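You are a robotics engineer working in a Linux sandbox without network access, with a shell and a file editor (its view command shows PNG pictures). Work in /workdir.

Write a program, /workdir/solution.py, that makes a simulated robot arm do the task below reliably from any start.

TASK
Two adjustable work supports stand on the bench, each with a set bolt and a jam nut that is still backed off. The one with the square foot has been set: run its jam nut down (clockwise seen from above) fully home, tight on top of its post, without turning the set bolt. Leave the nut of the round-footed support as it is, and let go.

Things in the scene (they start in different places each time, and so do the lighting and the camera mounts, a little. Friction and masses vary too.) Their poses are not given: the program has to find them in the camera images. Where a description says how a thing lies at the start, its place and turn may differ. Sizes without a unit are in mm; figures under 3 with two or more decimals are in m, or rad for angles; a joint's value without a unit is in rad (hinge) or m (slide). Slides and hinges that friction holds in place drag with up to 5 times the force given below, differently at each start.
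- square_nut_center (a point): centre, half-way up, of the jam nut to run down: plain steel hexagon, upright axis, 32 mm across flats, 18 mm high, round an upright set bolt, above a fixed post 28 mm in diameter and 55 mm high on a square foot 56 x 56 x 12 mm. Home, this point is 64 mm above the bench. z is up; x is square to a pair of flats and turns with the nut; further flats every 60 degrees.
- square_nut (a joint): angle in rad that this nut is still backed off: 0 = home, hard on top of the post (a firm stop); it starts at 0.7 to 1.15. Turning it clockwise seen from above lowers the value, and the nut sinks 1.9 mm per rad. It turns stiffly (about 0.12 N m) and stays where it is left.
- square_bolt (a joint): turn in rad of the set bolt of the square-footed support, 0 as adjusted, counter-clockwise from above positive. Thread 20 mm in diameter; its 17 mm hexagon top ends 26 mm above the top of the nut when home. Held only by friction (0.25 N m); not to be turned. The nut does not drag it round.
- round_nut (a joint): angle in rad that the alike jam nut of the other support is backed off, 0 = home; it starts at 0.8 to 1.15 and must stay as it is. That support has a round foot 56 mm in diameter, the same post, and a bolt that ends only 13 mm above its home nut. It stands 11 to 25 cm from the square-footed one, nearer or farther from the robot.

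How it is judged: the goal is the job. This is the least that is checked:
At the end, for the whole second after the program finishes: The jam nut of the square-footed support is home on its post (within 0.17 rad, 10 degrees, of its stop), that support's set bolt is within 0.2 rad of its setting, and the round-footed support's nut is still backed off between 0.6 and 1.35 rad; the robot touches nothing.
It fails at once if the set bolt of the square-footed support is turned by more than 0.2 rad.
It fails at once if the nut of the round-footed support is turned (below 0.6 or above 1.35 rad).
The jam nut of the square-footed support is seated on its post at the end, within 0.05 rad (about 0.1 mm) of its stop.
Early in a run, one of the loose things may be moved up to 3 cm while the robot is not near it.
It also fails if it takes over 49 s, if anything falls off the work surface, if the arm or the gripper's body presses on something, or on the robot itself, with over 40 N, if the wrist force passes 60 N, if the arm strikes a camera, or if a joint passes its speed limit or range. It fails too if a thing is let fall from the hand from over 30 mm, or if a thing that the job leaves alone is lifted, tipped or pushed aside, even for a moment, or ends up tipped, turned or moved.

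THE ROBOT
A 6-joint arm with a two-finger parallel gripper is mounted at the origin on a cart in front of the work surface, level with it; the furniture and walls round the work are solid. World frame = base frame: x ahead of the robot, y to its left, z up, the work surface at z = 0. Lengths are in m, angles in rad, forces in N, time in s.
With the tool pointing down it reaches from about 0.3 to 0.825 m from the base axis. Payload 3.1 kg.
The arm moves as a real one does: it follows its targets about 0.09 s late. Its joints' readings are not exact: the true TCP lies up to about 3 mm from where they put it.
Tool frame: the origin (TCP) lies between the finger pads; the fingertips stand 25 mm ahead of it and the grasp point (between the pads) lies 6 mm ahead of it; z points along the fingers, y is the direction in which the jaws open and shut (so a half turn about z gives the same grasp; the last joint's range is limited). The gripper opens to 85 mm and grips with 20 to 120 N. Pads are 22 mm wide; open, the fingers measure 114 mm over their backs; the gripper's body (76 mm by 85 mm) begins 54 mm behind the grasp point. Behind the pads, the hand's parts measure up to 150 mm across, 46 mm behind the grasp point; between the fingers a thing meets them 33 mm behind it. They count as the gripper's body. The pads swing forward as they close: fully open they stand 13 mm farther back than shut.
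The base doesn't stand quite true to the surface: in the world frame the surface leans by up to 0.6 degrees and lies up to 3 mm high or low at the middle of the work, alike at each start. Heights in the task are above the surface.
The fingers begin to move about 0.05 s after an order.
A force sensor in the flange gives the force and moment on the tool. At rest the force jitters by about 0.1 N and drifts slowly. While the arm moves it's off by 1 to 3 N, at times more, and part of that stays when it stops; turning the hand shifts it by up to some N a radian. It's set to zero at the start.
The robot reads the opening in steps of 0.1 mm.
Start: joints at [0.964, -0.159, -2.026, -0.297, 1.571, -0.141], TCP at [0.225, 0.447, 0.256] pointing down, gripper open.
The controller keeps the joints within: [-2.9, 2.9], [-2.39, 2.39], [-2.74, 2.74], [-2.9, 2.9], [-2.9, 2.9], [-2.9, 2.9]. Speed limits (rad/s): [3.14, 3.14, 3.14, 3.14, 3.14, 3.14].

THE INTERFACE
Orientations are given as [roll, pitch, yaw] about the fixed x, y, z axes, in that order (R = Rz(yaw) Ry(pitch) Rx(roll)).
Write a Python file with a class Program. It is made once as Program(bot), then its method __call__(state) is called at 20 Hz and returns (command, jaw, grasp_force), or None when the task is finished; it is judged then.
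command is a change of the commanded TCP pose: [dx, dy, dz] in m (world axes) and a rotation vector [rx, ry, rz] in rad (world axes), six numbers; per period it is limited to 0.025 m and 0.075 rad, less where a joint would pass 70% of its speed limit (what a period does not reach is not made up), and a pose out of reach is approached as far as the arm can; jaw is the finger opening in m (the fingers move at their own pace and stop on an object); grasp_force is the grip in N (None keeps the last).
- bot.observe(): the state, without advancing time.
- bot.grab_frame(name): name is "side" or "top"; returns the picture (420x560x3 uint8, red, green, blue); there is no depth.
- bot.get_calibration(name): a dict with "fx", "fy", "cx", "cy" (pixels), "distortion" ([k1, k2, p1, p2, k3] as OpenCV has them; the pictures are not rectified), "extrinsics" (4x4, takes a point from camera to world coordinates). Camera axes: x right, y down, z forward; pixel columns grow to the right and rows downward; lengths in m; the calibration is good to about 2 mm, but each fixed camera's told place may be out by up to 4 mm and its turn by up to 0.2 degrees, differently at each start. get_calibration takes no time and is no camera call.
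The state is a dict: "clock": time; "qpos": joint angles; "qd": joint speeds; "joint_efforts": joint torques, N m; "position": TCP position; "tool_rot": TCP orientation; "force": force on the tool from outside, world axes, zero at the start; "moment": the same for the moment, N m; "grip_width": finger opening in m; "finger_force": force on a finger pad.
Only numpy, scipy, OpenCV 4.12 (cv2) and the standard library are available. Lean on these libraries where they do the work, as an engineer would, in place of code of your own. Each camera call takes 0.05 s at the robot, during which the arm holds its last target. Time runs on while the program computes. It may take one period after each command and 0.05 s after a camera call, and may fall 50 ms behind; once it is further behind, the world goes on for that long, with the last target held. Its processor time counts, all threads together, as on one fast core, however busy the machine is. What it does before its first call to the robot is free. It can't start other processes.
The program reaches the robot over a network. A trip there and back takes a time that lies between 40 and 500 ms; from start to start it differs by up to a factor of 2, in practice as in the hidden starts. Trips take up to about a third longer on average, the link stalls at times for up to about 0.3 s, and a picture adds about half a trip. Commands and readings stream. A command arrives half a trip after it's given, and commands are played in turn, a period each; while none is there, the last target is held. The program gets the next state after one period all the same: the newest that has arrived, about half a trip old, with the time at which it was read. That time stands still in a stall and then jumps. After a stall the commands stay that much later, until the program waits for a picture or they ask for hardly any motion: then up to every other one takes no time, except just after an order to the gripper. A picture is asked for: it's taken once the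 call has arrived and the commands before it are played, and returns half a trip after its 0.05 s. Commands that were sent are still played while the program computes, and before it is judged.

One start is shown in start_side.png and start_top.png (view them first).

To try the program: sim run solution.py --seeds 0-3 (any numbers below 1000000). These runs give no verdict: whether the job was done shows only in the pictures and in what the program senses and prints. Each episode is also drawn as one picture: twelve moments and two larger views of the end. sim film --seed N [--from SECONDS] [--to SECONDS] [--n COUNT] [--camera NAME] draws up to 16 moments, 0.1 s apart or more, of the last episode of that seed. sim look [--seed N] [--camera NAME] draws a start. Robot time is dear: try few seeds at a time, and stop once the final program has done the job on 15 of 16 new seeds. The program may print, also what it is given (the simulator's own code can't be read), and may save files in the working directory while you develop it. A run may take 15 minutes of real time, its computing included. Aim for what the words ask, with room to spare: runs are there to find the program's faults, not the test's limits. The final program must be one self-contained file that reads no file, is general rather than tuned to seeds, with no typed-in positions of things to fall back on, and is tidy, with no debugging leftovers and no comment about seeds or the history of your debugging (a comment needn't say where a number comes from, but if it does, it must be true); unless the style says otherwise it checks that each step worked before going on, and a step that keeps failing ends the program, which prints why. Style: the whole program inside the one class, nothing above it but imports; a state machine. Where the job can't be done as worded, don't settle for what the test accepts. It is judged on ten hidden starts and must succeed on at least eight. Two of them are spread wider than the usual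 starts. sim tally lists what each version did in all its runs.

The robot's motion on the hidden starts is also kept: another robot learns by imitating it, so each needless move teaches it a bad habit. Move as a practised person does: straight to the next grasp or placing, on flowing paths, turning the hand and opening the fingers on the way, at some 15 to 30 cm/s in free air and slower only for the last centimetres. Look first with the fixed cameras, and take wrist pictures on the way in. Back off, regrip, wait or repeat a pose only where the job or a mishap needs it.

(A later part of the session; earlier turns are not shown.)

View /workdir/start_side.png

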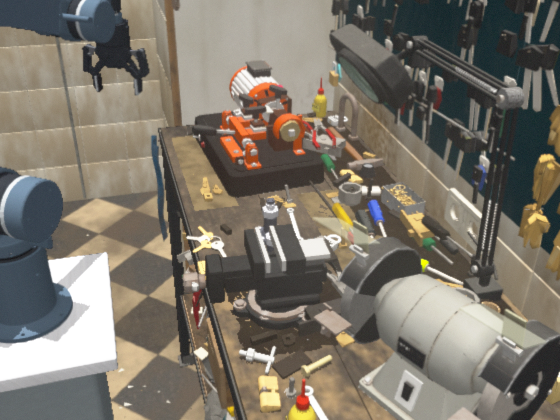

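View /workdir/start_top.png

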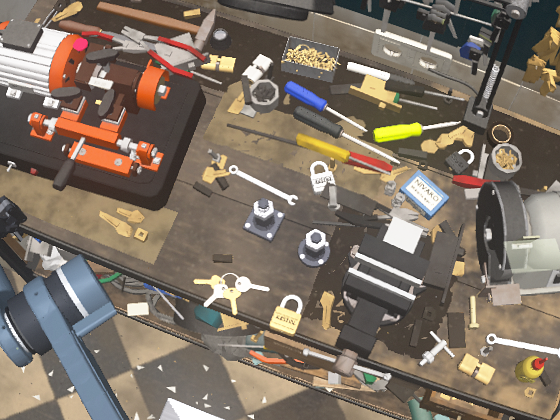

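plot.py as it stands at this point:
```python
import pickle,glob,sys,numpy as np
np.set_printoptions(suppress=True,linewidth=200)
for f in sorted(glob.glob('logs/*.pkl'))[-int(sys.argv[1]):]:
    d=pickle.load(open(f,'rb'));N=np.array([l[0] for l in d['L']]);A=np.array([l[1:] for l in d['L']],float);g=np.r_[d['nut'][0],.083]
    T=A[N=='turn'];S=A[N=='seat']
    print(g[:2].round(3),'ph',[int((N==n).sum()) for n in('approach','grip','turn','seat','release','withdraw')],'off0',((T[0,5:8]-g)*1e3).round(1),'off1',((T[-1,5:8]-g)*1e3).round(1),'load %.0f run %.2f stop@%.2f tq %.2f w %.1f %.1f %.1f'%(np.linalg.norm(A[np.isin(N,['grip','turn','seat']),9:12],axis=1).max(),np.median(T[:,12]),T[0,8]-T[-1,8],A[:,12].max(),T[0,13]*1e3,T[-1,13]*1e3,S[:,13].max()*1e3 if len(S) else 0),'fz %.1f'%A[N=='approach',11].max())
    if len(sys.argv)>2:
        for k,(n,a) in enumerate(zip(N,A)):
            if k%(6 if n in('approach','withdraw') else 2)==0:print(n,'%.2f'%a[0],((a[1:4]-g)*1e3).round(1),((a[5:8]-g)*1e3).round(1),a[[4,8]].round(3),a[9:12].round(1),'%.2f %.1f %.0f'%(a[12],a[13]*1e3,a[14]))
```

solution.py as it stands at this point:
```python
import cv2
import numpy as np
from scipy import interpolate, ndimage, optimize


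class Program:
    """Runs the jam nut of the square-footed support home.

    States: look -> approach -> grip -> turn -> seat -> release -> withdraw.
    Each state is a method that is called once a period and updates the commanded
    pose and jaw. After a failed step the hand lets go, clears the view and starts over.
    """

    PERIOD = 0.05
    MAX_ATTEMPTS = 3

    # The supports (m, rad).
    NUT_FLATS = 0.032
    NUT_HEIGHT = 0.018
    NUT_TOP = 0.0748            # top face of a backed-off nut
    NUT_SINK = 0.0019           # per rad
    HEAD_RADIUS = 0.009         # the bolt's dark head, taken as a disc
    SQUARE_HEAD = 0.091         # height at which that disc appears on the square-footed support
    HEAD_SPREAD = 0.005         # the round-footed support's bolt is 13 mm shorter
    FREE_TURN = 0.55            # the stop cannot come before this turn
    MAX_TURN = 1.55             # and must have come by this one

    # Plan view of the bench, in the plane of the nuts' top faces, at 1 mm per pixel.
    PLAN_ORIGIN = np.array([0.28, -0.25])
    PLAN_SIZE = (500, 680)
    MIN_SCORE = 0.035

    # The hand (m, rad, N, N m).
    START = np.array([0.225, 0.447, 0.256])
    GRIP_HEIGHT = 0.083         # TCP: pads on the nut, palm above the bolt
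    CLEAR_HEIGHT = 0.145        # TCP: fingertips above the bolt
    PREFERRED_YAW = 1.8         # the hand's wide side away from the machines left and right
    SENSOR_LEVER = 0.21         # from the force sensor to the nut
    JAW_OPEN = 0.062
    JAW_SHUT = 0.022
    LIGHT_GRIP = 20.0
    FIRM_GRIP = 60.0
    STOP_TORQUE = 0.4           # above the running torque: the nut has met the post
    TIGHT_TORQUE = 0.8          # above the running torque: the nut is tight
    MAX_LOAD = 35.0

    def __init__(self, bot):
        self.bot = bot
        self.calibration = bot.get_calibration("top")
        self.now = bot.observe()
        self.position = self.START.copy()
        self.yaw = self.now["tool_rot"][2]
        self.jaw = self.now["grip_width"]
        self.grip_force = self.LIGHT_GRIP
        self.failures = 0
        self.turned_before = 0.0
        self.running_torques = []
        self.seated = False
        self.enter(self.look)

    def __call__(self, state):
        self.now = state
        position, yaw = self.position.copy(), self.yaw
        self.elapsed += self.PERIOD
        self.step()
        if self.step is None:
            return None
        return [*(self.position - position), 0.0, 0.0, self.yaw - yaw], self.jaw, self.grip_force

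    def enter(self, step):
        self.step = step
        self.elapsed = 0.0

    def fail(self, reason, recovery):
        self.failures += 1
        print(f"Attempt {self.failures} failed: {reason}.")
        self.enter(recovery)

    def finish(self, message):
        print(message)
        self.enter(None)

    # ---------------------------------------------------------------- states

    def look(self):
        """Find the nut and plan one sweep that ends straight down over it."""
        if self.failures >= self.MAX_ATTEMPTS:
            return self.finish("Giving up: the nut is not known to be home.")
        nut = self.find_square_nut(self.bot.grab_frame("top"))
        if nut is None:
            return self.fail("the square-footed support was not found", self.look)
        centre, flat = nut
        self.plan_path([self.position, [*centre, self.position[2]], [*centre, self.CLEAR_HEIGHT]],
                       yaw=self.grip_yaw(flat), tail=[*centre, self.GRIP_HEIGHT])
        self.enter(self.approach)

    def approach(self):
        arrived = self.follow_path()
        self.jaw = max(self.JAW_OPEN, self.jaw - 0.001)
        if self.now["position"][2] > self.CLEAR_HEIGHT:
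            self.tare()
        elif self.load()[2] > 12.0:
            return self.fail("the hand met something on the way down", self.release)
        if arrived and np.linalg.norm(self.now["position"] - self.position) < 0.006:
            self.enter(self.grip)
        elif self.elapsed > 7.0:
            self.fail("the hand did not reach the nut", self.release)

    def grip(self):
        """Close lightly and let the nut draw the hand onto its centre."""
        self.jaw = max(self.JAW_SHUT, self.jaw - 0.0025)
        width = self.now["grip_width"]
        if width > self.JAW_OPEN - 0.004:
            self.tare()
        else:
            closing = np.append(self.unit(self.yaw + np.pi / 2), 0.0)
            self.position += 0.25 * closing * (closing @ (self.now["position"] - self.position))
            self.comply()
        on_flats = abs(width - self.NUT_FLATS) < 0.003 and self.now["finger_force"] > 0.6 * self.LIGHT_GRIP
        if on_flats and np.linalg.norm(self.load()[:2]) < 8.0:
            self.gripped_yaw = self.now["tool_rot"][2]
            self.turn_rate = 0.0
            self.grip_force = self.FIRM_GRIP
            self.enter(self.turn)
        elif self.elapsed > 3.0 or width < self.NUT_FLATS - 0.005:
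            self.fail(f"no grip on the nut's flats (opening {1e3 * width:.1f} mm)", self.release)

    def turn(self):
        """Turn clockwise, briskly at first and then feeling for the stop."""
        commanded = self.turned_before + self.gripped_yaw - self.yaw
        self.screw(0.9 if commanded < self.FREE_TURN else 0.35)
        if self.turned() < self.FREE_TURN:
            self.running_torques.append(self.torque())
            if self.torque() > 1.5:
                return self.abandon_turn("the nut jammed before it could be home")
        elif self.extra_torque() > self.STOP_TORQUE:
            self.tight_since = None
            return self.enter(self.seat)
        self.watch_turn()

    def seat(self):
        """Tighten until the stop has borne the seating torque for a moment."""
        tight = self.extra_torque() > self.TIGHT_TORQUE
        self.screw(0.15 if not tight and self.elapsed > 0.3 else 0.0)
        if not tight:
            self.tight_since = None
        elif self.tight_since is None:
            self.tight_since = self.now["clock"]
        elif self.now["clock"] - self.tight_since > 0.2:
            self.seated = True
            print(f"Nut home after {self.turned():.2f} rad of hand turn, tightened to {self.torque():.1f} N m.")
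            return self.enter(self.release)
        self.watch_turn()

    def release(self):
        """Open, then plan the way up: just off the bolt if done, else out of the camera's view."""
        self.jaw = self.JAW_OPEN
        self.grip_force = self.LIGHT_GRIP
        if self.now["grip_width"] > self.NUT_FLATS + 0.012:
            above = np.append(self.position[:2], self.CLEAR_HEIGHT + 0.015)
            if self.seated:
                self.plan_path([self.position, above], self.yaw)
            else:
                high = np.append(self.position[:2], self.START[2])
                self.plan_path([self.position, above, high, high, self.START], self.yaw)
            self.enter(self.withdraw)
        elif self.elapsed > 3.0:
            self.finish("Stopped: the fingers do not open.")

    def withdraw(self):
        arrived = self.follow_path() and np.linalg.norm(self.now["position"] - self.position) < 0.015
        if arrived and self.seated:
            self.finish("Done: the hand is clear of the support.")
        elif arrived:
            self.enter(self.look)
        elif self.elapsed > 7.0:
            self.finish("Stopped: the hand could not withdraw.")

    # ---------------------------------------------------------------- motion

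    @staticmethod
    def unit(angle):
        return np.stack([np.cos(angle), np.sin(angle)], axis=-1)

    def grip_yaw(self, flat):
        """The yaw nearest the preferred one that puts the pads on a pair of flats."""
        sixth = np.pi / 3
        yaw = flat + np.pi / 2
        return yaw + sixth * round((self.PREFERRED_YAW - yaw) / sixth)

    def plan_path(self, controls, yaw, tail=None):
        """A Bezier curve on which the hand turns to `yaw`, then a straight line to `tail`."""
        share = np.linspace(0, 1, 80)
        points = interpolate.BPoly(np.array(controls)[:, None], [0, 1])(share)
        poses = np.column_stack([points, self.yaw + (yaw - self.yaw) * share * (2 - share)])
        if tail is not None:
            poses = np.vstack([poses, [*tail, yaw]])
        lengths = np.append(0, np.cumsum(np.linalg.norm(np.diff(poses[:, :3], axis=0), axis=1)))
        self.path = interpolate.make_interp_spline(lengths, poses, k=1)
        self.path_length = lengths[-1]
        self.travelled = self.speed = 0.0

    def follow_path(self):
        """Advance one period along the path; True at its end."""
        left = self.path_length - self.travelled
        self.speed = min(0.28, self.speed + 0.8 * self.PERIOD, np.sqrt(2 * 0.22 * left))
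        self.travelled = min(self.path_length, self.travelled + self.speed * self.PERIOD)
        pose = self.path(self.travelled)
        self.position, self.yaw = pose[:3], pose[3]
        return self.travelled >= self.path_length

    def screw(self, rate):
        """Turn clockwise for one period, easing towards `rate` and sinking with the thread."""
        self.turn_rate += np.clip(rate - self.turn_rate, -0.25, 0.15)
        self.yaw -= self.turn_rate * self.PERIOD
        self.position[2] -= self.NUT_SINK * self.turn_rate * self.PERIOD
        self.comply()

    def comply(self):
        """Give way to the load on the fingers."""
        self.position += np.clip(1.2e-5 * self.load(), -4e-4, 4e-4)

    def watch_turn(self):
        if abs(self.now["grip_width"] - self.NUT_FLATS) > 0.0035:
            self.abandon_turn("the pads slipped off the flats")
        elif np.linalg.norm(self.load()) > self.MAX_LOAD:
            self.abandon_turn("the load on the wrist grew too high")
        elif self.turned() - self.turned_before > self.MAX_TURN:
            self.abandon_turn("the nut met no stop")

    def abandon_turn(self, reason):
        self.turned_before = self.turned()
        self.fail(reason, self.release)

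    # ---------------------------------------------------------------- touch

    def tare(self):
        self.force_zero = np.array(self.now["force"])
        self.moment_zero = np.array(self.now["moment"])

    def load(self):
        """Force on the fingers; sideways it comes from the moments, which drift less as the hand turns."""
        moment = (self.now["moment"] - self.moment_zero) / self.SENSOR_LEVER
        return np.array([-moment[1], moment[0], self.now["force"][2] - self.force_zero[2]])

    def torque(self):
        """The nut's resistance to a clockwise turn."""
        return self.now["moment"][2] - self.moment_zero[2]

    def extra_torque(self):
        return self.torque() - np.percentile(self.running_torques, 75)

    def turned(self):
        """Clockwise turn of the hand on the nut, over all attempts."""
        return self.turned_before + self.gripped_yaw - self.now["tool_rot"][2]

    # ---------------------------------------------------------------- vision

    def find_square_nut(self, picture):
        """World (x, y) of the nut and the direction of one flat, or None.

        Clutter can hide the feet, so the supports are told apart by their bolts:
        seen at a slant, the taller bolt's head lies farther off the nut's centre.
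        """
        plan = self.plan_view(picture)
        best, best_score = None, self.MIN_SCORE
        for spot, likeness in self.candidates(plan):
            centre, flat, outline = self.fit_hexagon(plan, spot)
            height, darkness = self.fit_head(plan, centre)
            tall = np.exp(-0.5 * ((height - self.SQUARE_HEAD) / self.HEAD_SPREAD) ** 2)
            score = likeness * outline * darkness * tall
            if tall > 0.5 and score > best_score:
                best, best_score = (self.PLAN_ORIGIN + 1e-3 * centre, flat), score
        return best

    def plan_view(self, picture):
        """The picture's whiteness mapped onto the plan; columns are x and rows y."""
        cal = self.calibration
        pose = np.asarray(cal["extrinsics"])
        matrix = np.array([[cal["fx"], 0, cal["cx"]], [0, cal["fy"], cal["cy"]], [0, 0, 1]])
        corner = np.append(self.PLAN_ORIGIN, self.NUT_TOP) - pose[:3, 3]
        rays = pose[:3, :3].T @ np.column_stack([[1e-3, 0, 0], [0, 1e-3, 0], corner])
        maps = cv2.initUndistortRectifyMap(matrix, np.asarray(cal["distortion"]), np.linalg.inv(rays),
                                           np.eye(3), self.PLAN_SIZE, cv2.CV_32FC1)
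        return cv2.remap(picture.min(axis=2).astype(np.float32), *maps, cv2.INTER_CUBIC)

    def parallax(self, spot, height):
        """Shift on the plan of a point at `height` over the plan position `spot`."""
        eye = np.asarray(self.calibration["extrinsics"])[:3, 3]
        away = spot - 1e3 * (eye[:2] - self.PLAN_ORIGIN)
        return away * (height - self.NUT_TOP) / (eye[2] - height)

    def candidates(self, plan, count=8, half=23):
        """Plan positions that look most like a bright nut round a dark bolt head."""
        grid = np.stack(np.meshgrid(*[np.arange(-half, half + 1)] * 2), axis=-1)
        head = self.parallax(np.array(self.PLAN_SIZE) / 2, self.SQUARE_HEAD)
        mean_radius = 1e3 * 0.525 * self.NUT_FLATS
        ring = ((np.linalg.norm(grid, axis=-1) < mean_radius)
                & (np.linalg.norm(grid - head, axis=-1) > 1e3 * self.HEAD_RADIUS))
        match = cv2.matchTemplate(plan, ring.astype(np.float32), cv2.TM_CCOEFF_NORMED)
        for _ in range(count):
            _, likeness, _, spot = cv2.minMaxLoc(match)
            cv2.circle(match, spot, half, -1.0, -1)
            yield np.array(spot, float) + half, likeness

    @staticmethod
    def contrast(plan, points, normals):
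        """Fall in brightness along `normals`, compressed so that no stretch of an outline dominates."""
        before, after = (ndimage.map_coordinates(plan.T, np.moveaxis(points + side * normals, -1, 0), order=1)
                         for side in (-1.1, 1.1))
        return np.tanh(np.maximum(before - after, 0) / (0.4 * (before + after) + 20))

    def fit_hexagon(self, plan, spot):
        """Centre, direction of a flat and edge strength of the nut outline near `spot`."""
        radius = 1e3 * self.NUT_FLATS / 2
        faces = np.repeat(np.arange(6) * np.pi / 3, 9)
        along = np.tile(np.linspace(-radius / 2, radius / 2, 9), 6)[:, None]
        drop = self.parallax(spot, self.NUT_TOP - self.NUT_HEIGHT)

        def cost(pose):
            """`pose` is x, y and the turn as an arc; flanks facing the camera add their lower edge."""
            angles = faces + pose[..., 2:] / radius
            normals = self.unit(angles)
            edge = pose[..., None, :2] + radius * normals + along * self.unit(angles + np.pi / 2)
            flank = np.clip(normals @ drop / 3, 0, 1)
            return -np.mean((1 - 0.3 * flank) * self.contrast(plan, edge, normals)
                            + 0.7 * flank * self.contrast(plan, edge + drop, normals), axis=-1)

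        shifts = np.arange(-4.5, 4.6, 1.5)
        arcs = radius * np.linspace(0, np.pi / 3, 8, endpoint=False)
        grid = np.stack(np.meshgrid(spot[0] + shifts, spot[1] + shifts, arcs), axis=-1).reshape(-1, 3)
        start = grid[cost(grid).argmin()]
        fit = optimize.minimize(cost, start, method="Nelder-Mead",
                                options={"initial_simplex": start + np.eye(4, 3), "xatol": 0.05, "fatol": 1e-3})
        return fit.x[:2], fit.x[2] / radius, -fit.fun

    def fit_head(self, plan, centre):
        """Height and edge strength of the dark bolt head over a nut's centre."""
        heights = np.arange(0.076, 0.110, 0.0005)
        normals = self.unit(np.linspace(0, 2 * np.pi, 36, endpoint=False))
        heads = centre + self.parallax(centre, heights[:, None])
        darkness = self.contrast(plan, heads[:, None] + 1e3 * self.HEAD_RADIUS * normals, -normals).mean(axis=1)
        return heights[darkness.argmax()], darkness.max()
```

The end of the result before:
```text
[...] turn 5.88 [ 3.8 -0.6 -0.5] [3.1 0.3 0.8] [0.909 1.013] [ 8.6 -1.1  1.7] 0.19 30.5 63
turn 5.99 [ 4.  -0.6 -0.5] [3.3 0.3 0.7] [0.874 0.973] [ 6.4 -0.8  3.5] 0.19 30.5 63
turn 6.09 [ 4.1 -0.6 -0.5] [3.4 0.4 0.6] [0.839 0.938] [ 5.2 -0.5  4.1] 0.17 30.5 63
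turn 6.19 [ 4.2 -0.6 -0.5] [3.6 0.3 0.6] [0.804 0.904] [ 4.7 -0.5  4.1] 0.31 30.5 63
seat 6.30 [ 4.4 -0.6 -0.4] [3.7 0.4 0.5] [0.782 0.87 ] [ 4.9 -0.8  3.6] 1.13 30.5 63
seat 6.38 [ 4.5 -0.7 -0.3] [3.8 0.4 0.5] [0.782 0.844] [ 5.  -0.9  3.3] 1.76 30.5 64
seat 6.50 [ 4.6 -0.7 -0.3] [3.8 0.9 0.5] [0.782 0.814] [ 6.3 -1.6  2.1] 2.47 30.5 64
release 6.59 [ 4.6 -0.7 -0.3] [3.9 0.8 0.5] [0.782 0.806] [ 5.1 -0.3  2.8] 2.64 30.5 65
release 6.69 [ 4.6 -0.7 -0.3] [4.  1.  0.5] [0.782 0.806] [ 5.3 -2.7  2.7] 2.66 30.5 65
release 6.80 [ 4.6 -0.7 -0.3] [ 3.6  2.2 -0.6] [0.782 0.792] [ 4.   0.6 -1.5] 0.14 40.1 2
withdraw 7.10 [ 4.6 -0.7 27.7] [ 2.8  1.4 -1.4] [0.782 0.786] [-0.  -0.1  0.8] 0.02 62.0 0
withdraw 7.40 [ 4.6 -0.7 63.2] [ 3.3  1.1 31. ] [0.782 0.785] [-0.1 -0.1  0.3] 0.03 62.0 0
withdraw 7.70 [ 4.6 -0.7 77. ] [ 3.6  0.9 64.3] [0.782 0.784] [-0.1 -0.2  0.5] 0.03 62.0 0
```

```bash
cd /workdir; for s in 151 6 116 106 146 61; do sim run dev.py --seeds $s | grep -v -E "^1 run|array"; done; python3 plot.py 6
python3 - <<'E'
import pickle,glob,cv2,numpy as np
T=[]
for f in sorted(glob.glob('logs/*.pkl')):
    d=pickle.load(open(f,'rb'));c=d['cs'];E=c['extrinsics'];p=(np.r_[d['nut'][0],.09]-E[:3,3])@E[:3,:3];u,v=int(c['cx']+c['fx']*p[0]/p[2]),int(c['cy']+c['fy']*p[1]/p[2])
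    T.append(np.hstack([cv2.resize(d[k][110:330,170:420],(375,330)) for k in('first','top')]+[cv2.resize(d['side'][v-50:v+40,u-30:u+30],(220,330),interpolation=cv2.INTER_CUBIC)]))
cv2.imwrite('a.png',np.vstack([np.hstack(T[i:i+2]) for i in range(0,8,2)])[...,::-1])
E
```

View /workdir/a.png

```text
seed 151: ran (9.92 s, 0.05 s of it while the program computed)
  peaks (forces smoothed over 0.04 s; joint_speed as a share of its limit): {'wrist_N': 21.77, 'joint_speed': 0.35}
  printed:
    Nut home after 1.01 rad of hand turn, tightened to 2.3 N m.
    Done: the hand is clear of the support.
seed 151 drawn, picture: /workdir/pics/film_15_151.png
seed 6: ran (8.97 s, 0.05 s of it while the program computed)
  peaks (forces smoothed over 0.04 s; joint_speed as a share of its limit): {'wrist_N': 11.04, 'joint_speed': 0.42}
  printed:
    Nut home after 0.86 rad of hand turn, tightened to 2.6 N m.
    Done: the hand is clear of the support.
seed 6 drawn, picture: /workdir/pics/film_16_6.png
seed 116: ran (8.56 s)
  peaks (forces smoothed over 0.04 s; joint_speed as a share of its limit): {'wrist_N': 10.01, 'joint_speed': 0.52}
  printed:
    Nut home after 1.02 rad of hand turn, tightened to 2.4 N m.
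    Done: the hand is clear of the support.
seed 116 drawn, picture: /workdir/pics/film_17_116.png
seed 106: ran (9.93 s)
  peaks (forces smoothed over 0.04 s; joint_speed as a share of its limit): {'wrist_N': 24.96, 'joint_speed': 0.29}
  printed:
    Nut home after 0.83 rad of hand turn, tightened to 2.3 N m.
    Done: the hand is clear of the support.
seed 106 drawn, picture: /workdir/pics/film_18_106.png
seed 146: ran (8.54 s, 0.05 s of it while the program computed)
  peaks (forces smoothed over 0.04 s; joint_speed as a share of its limit): {'wrist_N': 11.23, 'joint_speed': 0.34}
  printed:
    Nut home after 0.83 rad of hand turn, tightened to 2.5 N m.
    Done: the hand is clear of the support.
seed 146 drawn, picture: /workdir/pics/film_19_146.png
seed 61: ran (9.38 s, 0.05 s of it while the program computed)
  peaks (forces smoothed over 0.04 s; joint_speed as a share of its limit): {'wrist_N': 15.62, 'joint_speed': 0.36}
  printed:
    Nut home after 1.12 rad of hand turn, tightened to 2.7 N m.
    Done: the hand is clear of the support.
seed 61 drawn, picture: /workdir/pics/film_20_61.png
[ 0.634 -0.001] ph [67, 17, 41, 5, 7, 20] off0 [-0.3  1.8  0.5] off1 [ 3.2  2.5 -1.1] load 24 run 0.13 stop@0.94 tq 2.46 w 31.5 30.5 30.5 fz 1.6
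[0.465 0.016] ph [62, 18, 33, 5, 7, 17] off0 [-0.6  1.5  0.2] off1 [-0.7  1.9 -1.1] load 12 run 0.11 stop@0.79 tq 2.94 w 31.5 30.5 30.6 fz 1.9
[0.383 0.277] ph [41, 17, 42, 5, 8, 20] off0 [ 0.1 -0.2  1. ] off1 [-0.7  0.5 -0.6] load 9 run 0.12 stop@0.95 tq 2.68 w 31.5 30.6 30.6 fz 0.4
[0.529 0.026] ph [62, 31, 34, 5, 10, 19] off0 [ 2.2 -0.2  2. ] off1 [0.1 1.5 0.9] load 27 run 0.18 stop@0.76 tq 2.97 w 31.4 30.5 30.5 fz 0.1
[0.573 0.218] ph [54, 17, 31, 5, 7, 17] off0 [-0.1 -0.3  0.7] off1 [ 1.2 -0.2 -0.6] load 11 run 0.14 stop@0.76 tq 2.74 w 31.5 30.5 30.5 fz 0.0
[0.578 0.223] ph [55, 17, 47, 6, 7, 17] off0 [-0.2 -0.   0.7] off1 [-3.6  0.8 -1.1] load 17 run 0.02 stop@1.04 tq 2.84 w 31.5 30.5 30.5 fz 0.0
```

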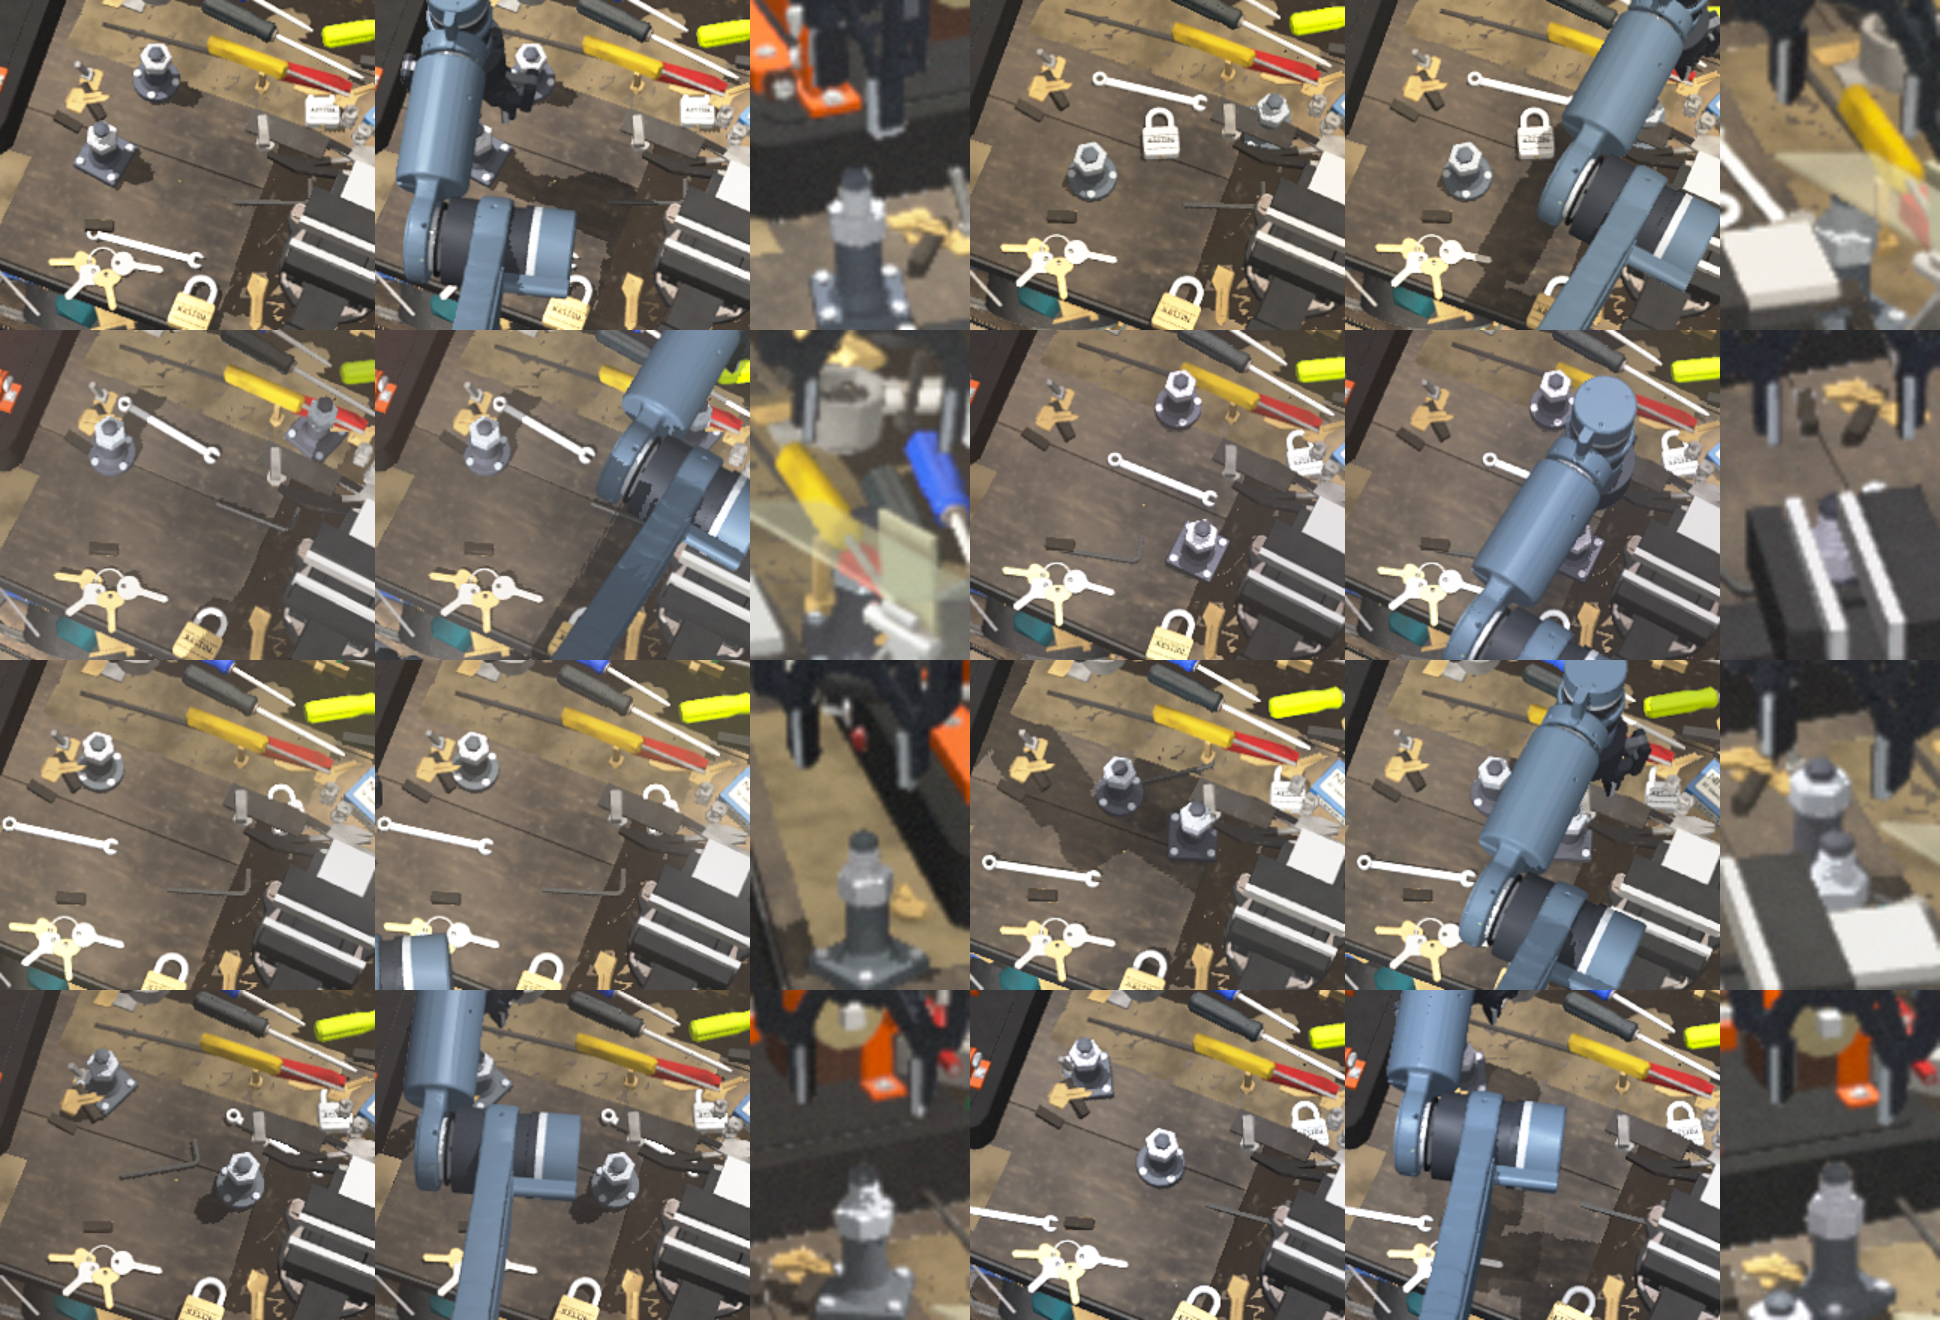

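```bash
cd /workdir; python3 - <<'E'
s=open('solution.py').read()
s=s.replace('''        """Turn clockwise for one period, easing towards `rate` and sinking with the thread."""
''','''        """Turn clockwise for one period at up to `rate`, slower under load, sinking with the thread."""
        rate *= np.interp(np.linalg.norm(self.load()), [15.0, 30.0], [1.0, 0.2])
''').replace("MAX_LOAD = 35.0","MAX_LOAD = 45.0").replace("elif self.elapsed > 3.0 or width","elif self.elapsed > 4.5 or width")
s=s.replace('''            self.abandon_turn("the nut met no stop")
''','''            self.abandon_turn("the nut met no stop")
        elif self.elapsed > 8.0:
            self.abandon_turn("the turn stalled")
''')
open('solution.py','w').write(s)
E
cat > stress.txt <<'E'

_Q=Program
class Program(_Q):
    def find_square_nut(s,p):
        c,a=_Q.find_square_nut(s,p)
        if s.failures:return c,a
        s.a0=a;y=s.grip_yaw(a);ex,ey,ea=ERR
        return c+ex*s.unit(y)+ey*s.unit(y+np.pi/2),a+ea
    def finish(s,m):
        print(m);s.plan_path([s.position,[*s.position[:2],.256],s.START],s.yaw);s.enter(s.back)
    def back(s):
        if s.follow_path():
            c,a=_P.find_square_nut(s,s.bot.grab_frame('top'));print('camera: nut turned',(s.a0-a-.4)%(np.pi/3)+.4);s.enter(None)
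E
i=3; for e in "0.006,0.005,0.15" "-0.006,-0.005,-0.15" "0.035,0,0"; do (cat solution.py tail.txt stress.txt; echo "ERR=($e)") > dev.py; sim run dev.py --seeds $i | grep -v -E "^1 run|array"; i=$((i+1)); done; python3 plot.py 3
```

```text
seed 3: ran (11.86 s, 0.05 s of it while the program computed)
  peaks (forces smoothed over 0.04 s; joint_speed as a share of its limit): {'wrist_N': 20.7, 'joint_speed': 0.31}
  printed:
    Nut home after 0.98 rad of hand turn, tightened to 2.1 N m.
    Done: the hand is clear of the support.
    camera: nut turned 0.7429589989519924
seed 3 drawn, picture: /workdir/pics/film_21_3.png
seed 4: ran (12.53 s, 0.05 s of it while the program computed)
  peaks (forces smoothed over 0.04 s; joint_speed as a share of its limit): {'wrist_N': 30.16, 'joint_speed': 0.31}
  printed:
    Nut home after 1.06 rad of hand turn, tightened to 2.5 N m.
    Done: the hand is clear of the support.
    camera: nut turned 0.9356445887578394
seed 4 drawn, picture: /workdir/pics/film_22_4.png
seed 5: ran (18.37 s, 0.11 s of it while the program computed)
  peaks (forces smoothed over 0.04 s; joint_speed as a share of its limit): {'wrist_N': 6.8, 'joint_speed': 0.3}
  printed:
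    Attempt 1 failed: no grip on the nut's flats (opening 24.8 mm).
    Nut home after 1.25 rad of hand turn, tightened to 2.3 N m.
    Done: the hand is clear of the support.
    camera: nut turned 1.097162891274607
seed 5 drawn, picture: /workdir/pics/film_23_5.png
[0.587 0.123] ph [57, 21, 39, 6, 6, 17] off0 [-2.4  7.7  3. ] off1 [1.3 7.9 1.6] load 19 run 0.16 stop@0.91 tq 2.15 w 31.5 30.4 30.4 fz 0.0
[0.43  0.057] ph [56, 16, 54, 6, 10, 19] off0 [ 5.3 -5.6  0.4] off1 [ 0.8 -2.  -1.1] load 32 run 0.14 stop@0.97 tq 3.10 w 32.9 31.4 31.4 fz 0.9
[0.469 0.185] ph [102, 36, 54, 7, 14, 64] off0 [ 0.1 -0.3  0.8] off1 [-1.7  2.  -1.1] load 9 run 0.07 stop@1.17 tq 2.34 w 31.8 30.6 30.6 fz 1.0
```

```bash
cd /workdir; sim run solution.py --seeds 1000-1007 | grep -v -E "printed|drawn"; sim run solution.py --seeds 1008-1015 | grep -v -E "printed|drawn"; sim film --seed 1003 --from 1.5 --to 9 --n 12; sim tally; ls -t pics | head -3; cp pics/$(ls -t pics | head -1) a.png
```

View /workdir/a.png

```text
seed 1000: ran (9.3 s, 0.05 s of it while the program computed)
  peaks (forces smoothed over 0.04 s; joint_speed as a share of its limit): {'wrist_N': 9.73, 'joint_speed': 0.42}
    Nut home after 1.20 rad of hand turn, tightened to 2.0 N m.
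    Done: the hand is clear of the support.
seed 1001: ran (9.07 s)
  peaks (forces smoothed over 0.04 s; joint_speed as a share of its limit): {'wrist_N': 34.18, 'joint_speed': 0.34}
    Nut home after 0.90 rad of hand turn, tightened to 2.4 N m.
    Done: the hand is clear of the support.
seed 1002: ran (8.62 s)
  peaks (forces smoothed over 0.04 s; joint_speed as a share of its limit): {'wrist_N': 17.77, 'joint_speed': 0.36}
    Nut home after 0.98 rad of hand turn, tightened to 2.4 N m.
    Done: the hand is clear of the support.
seed 1003: ran (9.11 s, 0.05 s of it while the program computed)
  peaks (forces smoothed over 0.04 s; joint_speed as a share of its limit): {'wrist_N': 18.18, 'joint_speed': 0.32}
    Nut home after 1.12 rad of hand turn, tightened to 2.5 N m.
    Done: the hand is clear of the support.
seed 1004: ran (9.5 s, 0.05 s of it while the program computed)
  peaks (forces smoothed over 0.04 s; joint_speed as a share of its limit): {'wrist_N': 22.72, 'joint_speed': 0.42}
    Nut home after 1.17 rad of hand turn, tightened to 2.3 N m.
    Done: the hand is clear of the support.
seed 1005: ran (8.43 s, 0.05 s of it while the program computed)
  peaks (forces smoothed over 0.04 s; joint_speed as a share of its limit): {'wrist_N': 19.61, 'joint_speed': 0.28}
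    Nut home after 0.94 rad of hand turn, tightened to 2.1 N m.
    Done: the hand is clear of the support.
seed 1006: ran (9.17 s, 0.05 s of it while the program computed)
  peaks (forces smoothed over 0.04 s; joint_speed as a share of its limit): {'wrist_N': 13.72, 'joint_speed': 0.35}
    Nut home after 1.02 rad of hand turn, tightened to 2.3 N m.
    Done: the hand is clear of the support.
seed 1007: ran (8.64 s, 0.05 s of it while the program computed)
  peaks (forces smoothed over 0.04 s; joint_speed as a share of its limit): {'wrist_N': 12.39, 'joint_speed': 0.29}
    Nut home after 0.81 rad of hand turn, tightened to 2.1 N m.
    Done: the hand is clear of the support.
8 run
seed 1008: ran (9.01 s)
  peaks (forces smoothed over 0.04 s; joint_speed as a share of its limit): {'wrist_N': 18.83, 'joint_speed': 0.32}
    Nut home after 1.00 rad of hand turn, tightened to 2.6 N m.
    Done: the hand is clear of the support.
seed 1009: ran (8.04 s)
  peaks (forces smoothed over 0.04 s; joint_speed as a share of its limit): {'wrist_N': 13.2, 'joint_speed': 0.3}
    Nut home after 0.87 rad of hand turn, tightened to 2.4 N m.
    Done: the hand is clear of the support.
seed 1010: ran (9.25 s)
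  peaks (forces smoothed over 0.04 s; joint_speed as a share of its limit): {'wrist_N': 18.04, 'joint_speed': 0.38}
    Nut home after 1.12 rad of hand turn, tightened to 2.3 N m.
    Done: the hand is clear of the support.
seed 1011: ran (10.26 s, 0.05 s of it while the program computed)
  peaks (forces smoothed over 0.04 s; joint_speed as a share of its limit): {'wrist_N': 31.23, 'joint_speed': 0.33}
    Nut home after 1.04 rad of hand turn, tightened to 2.7 N m.
    Done: the hand is clear of the support.
seed 1012: ran (9.45 s)
  peaks (forces smoothed over 0.04 s; joint_speed as a share of its limit): {'wrist_N': 29.56, 'joint_speed': 0.28}
    Nut home after 1.14 rad of hand turn, tightened to 2.0 N m.
    Done: the hand is clear of the support.
seed 1013: ran (9.2 s, 0.05 s of it while the program computed)
  peaks (forces smoothed over 0.04 s; joint_speed as a share of its limit): {'wrist_N': 10.29, 'joint_speed': 0.29}
    Nut home after 1.05 rad of hand turn, tightened to 2.6 N m.
    Done: the hand is clear of the support.
seed 1014: ran (9.27 s, 0.05 s of it while the program computed)
  peaks (forces smoothed over 0.04 s; joint_speed as a share of its limit): {'wrist_N': 12.65, 'joint_speed': 0.36}
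    Nut home after 1.05 rad of hand turn, tightened to 2.2 N m.
    Done: the hand is clear of the support.
seed 1015: ran (9.38 s, 0.05 s of it while the program computed)
  peaks (forces smoothed over 0.04 s; joint_speed as a share of its limit): {'wrist_N': 25.4, 'joint_speed': 0.4}
    Nut home after 0.95 rad of hand turn, tightened to 2.4 N m.
    Done: the hand is clear of the support.
8 run
picture: /workdir/pics/part_0_1003.png
version 1, grab.py: 1 runs, on seeds 0; peak wrist force 0 N, highest fall 0 mm, largest shift of a thing to be left alone 0 mm
version 2, grab.py: 10 runs, on seeds 1,8-9,20,23,25,30-31,33,35; peak wrist force 0 N, highest fall 0 mm, largest shift of a thing to be left alone 0 mm
version 3, probe.py: 1 runs, on seeds 0; peak wrist force 13 N, highest fall 0 mm, largest shift of a thing to be left alone 0 mm
version 4, dev.py: 8 runs, on seeds 1-2,6,61,106,116,146,151; peak wrist force 25 N, highest fall 0 mm, largest shift of a thing to be left alone 0 mm
version 5, dev.py: 1 runs, on seeds 3; peak wrist force 21 N, highest fall 0 mm, largest shift of a thing to be left alone 0 mm
version 6, dev.py: 1 runs, on seeds 4; peak wrist force 30 N, highest fall 0 mm, largest shift of a thing to be left alone 0 mm
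version 7, dev.py: 1 runs, on seeds 5; peak wrist force 7 N, highest fall 0 mm, largest shift of a thing to be left alone 0 mm
version 8, solution.py as it stands: 16 runs, on seeds 1000-1015; peak wrist force 34 N, highest fall 0 mm, largest shift of a thing to be left alone 0 mm
part_0_1003.png
film_39_1015.png
film_39_1014.png
```

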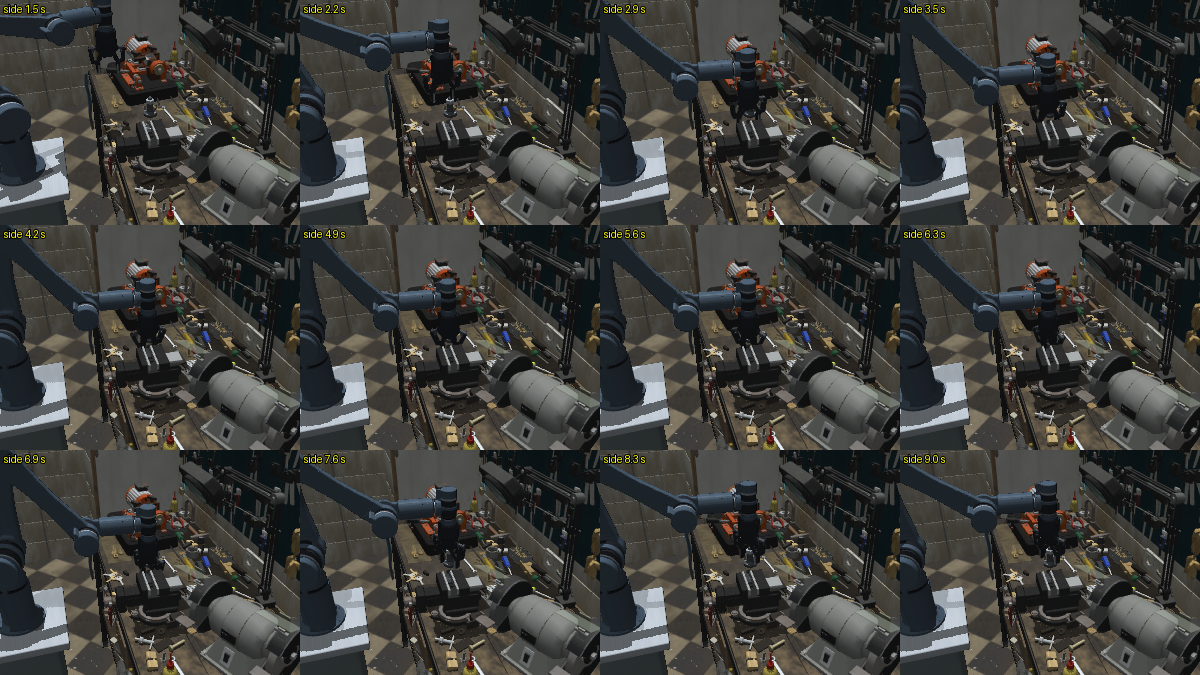

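```bash
cd /workdir; for i in $(seq 1000 1015); do mv $(sim look --seed $i --camera top | awk '{print $2}') looks/top_$i.png; done; python3 -c "
import cv2,glob,numpy as np
T=[np.hstack([cv2.resize(cv2.imread('looks/top_%d.png'%i)[110:320,170:410],(330,290),interpolation=2),cv2.convertScaleAbs(cv2.resize(cv2.imread(glob.glob('pics/film_*_%d.png'%i)[0])[793:1018,182:439],(330,290),interpolation=2),alpha=1.8)]) for i in range(1000,1016)]
T+=[T[0]*0]*2
cv2.imwrite('a.png',np.vstack([np.hstack(T[i:i+3]) for i in range(0,18,3)]))"
```

View /workdir/a.png

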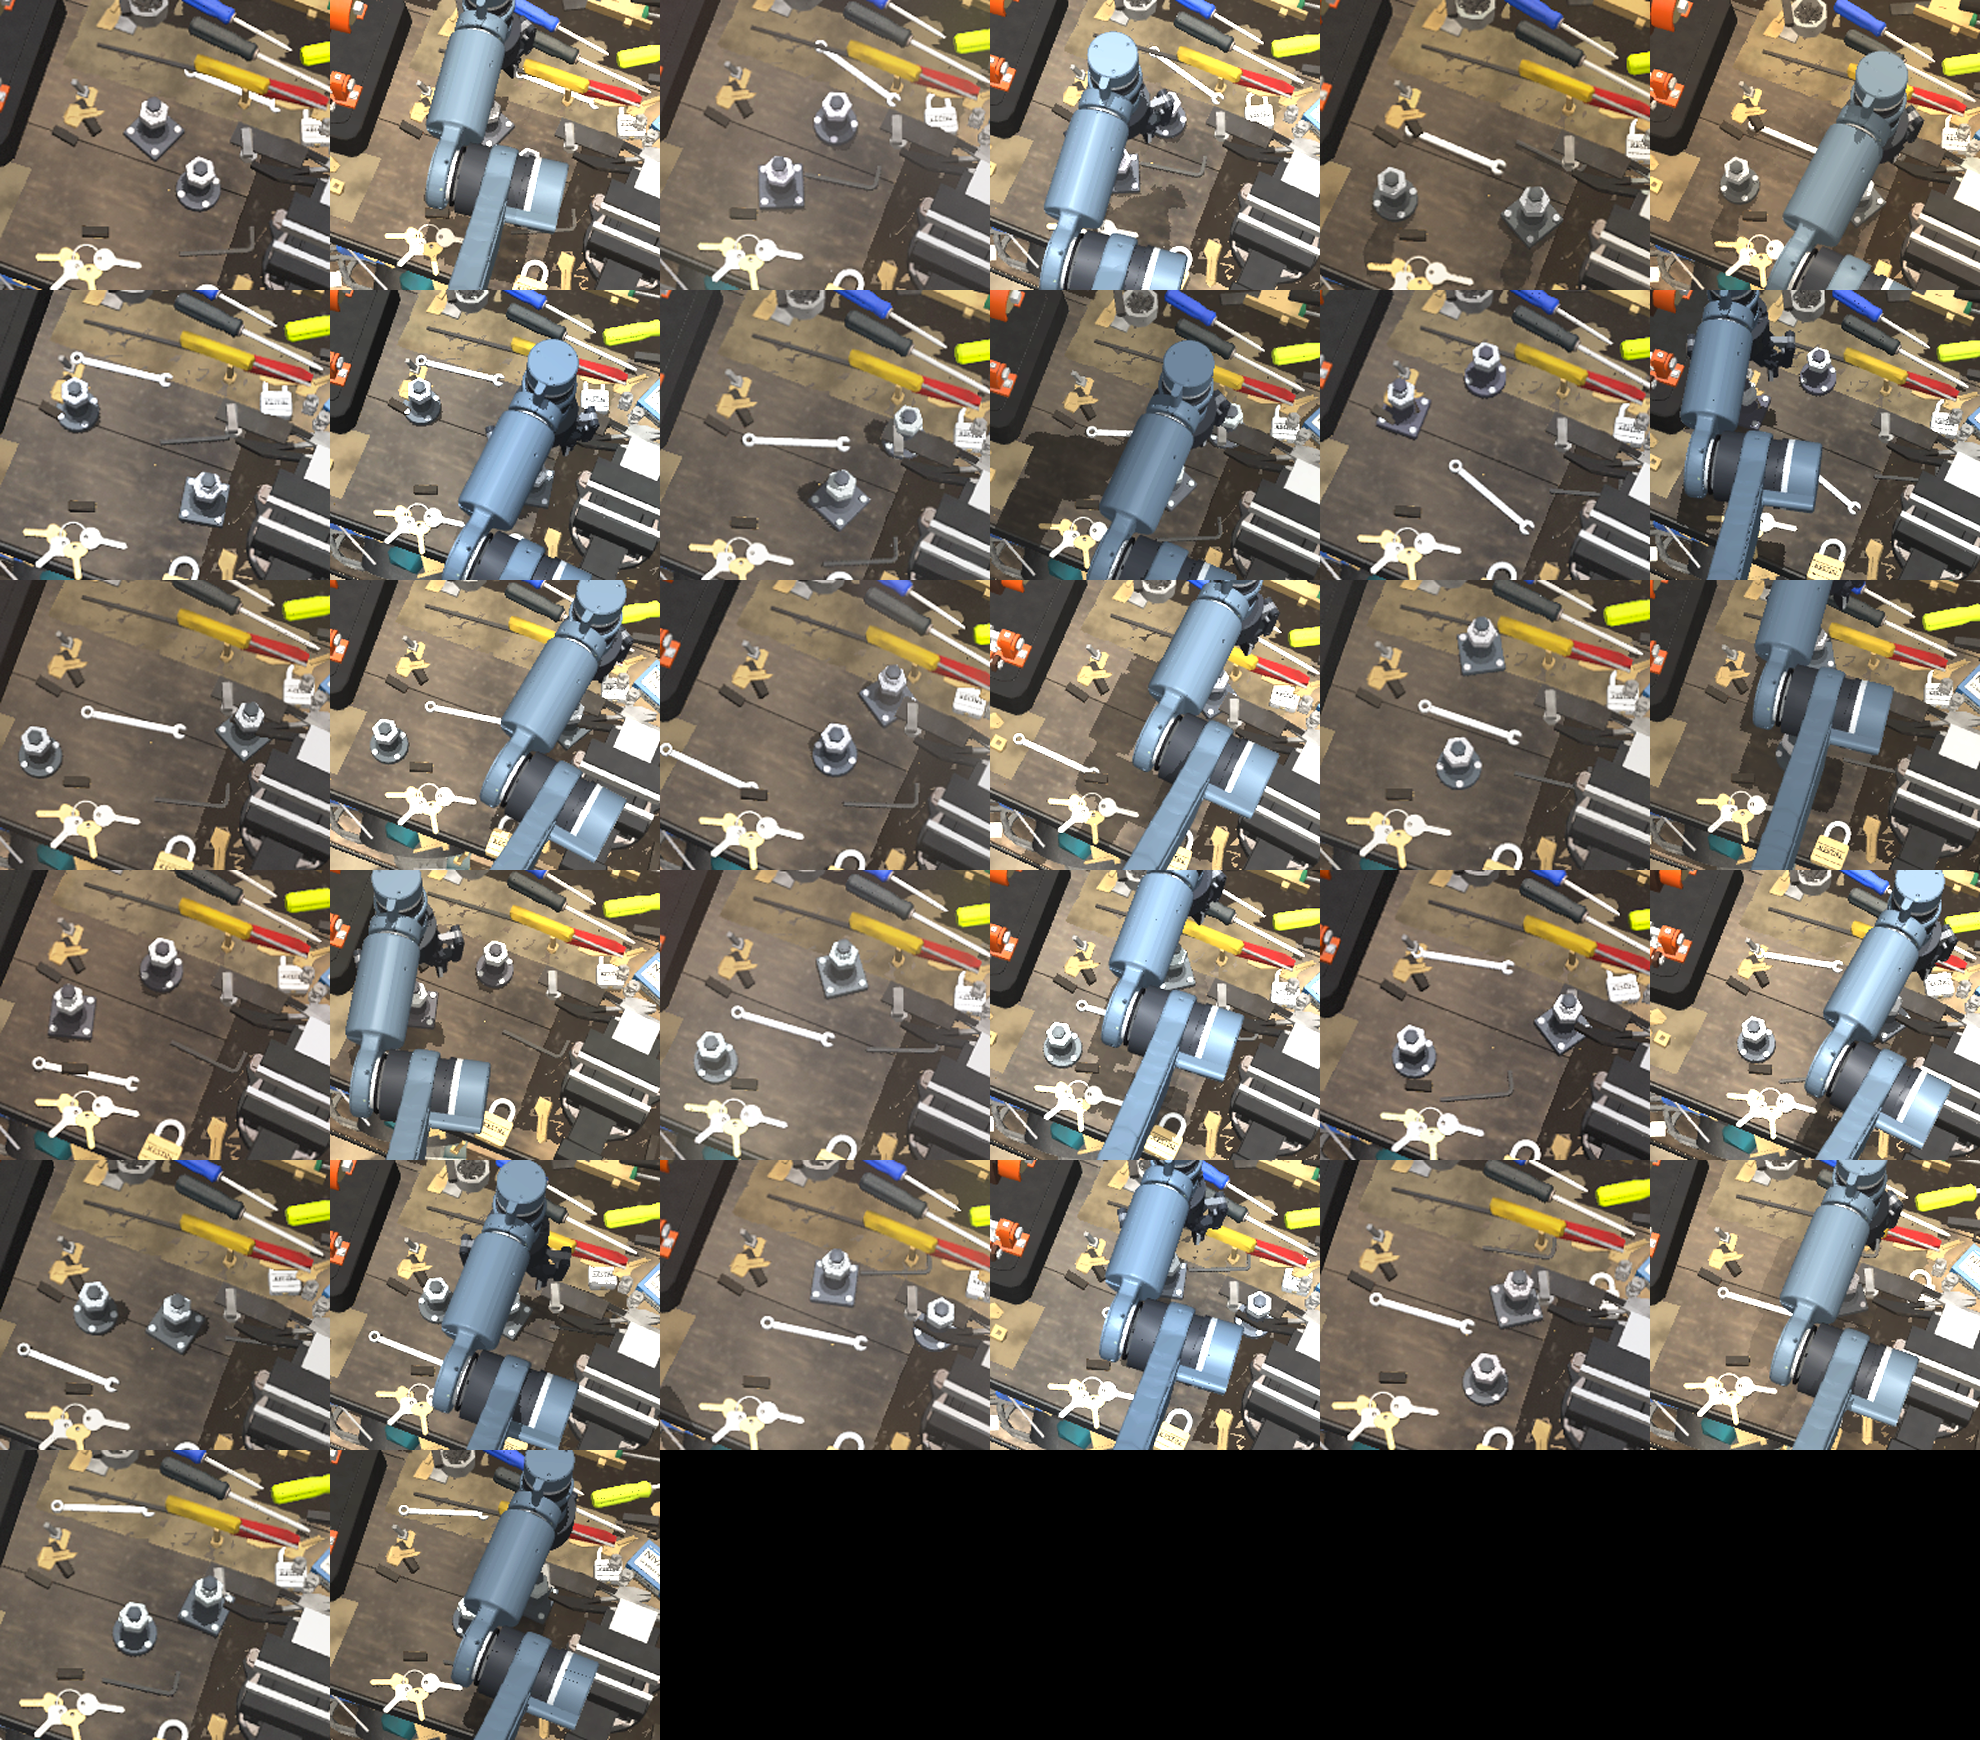

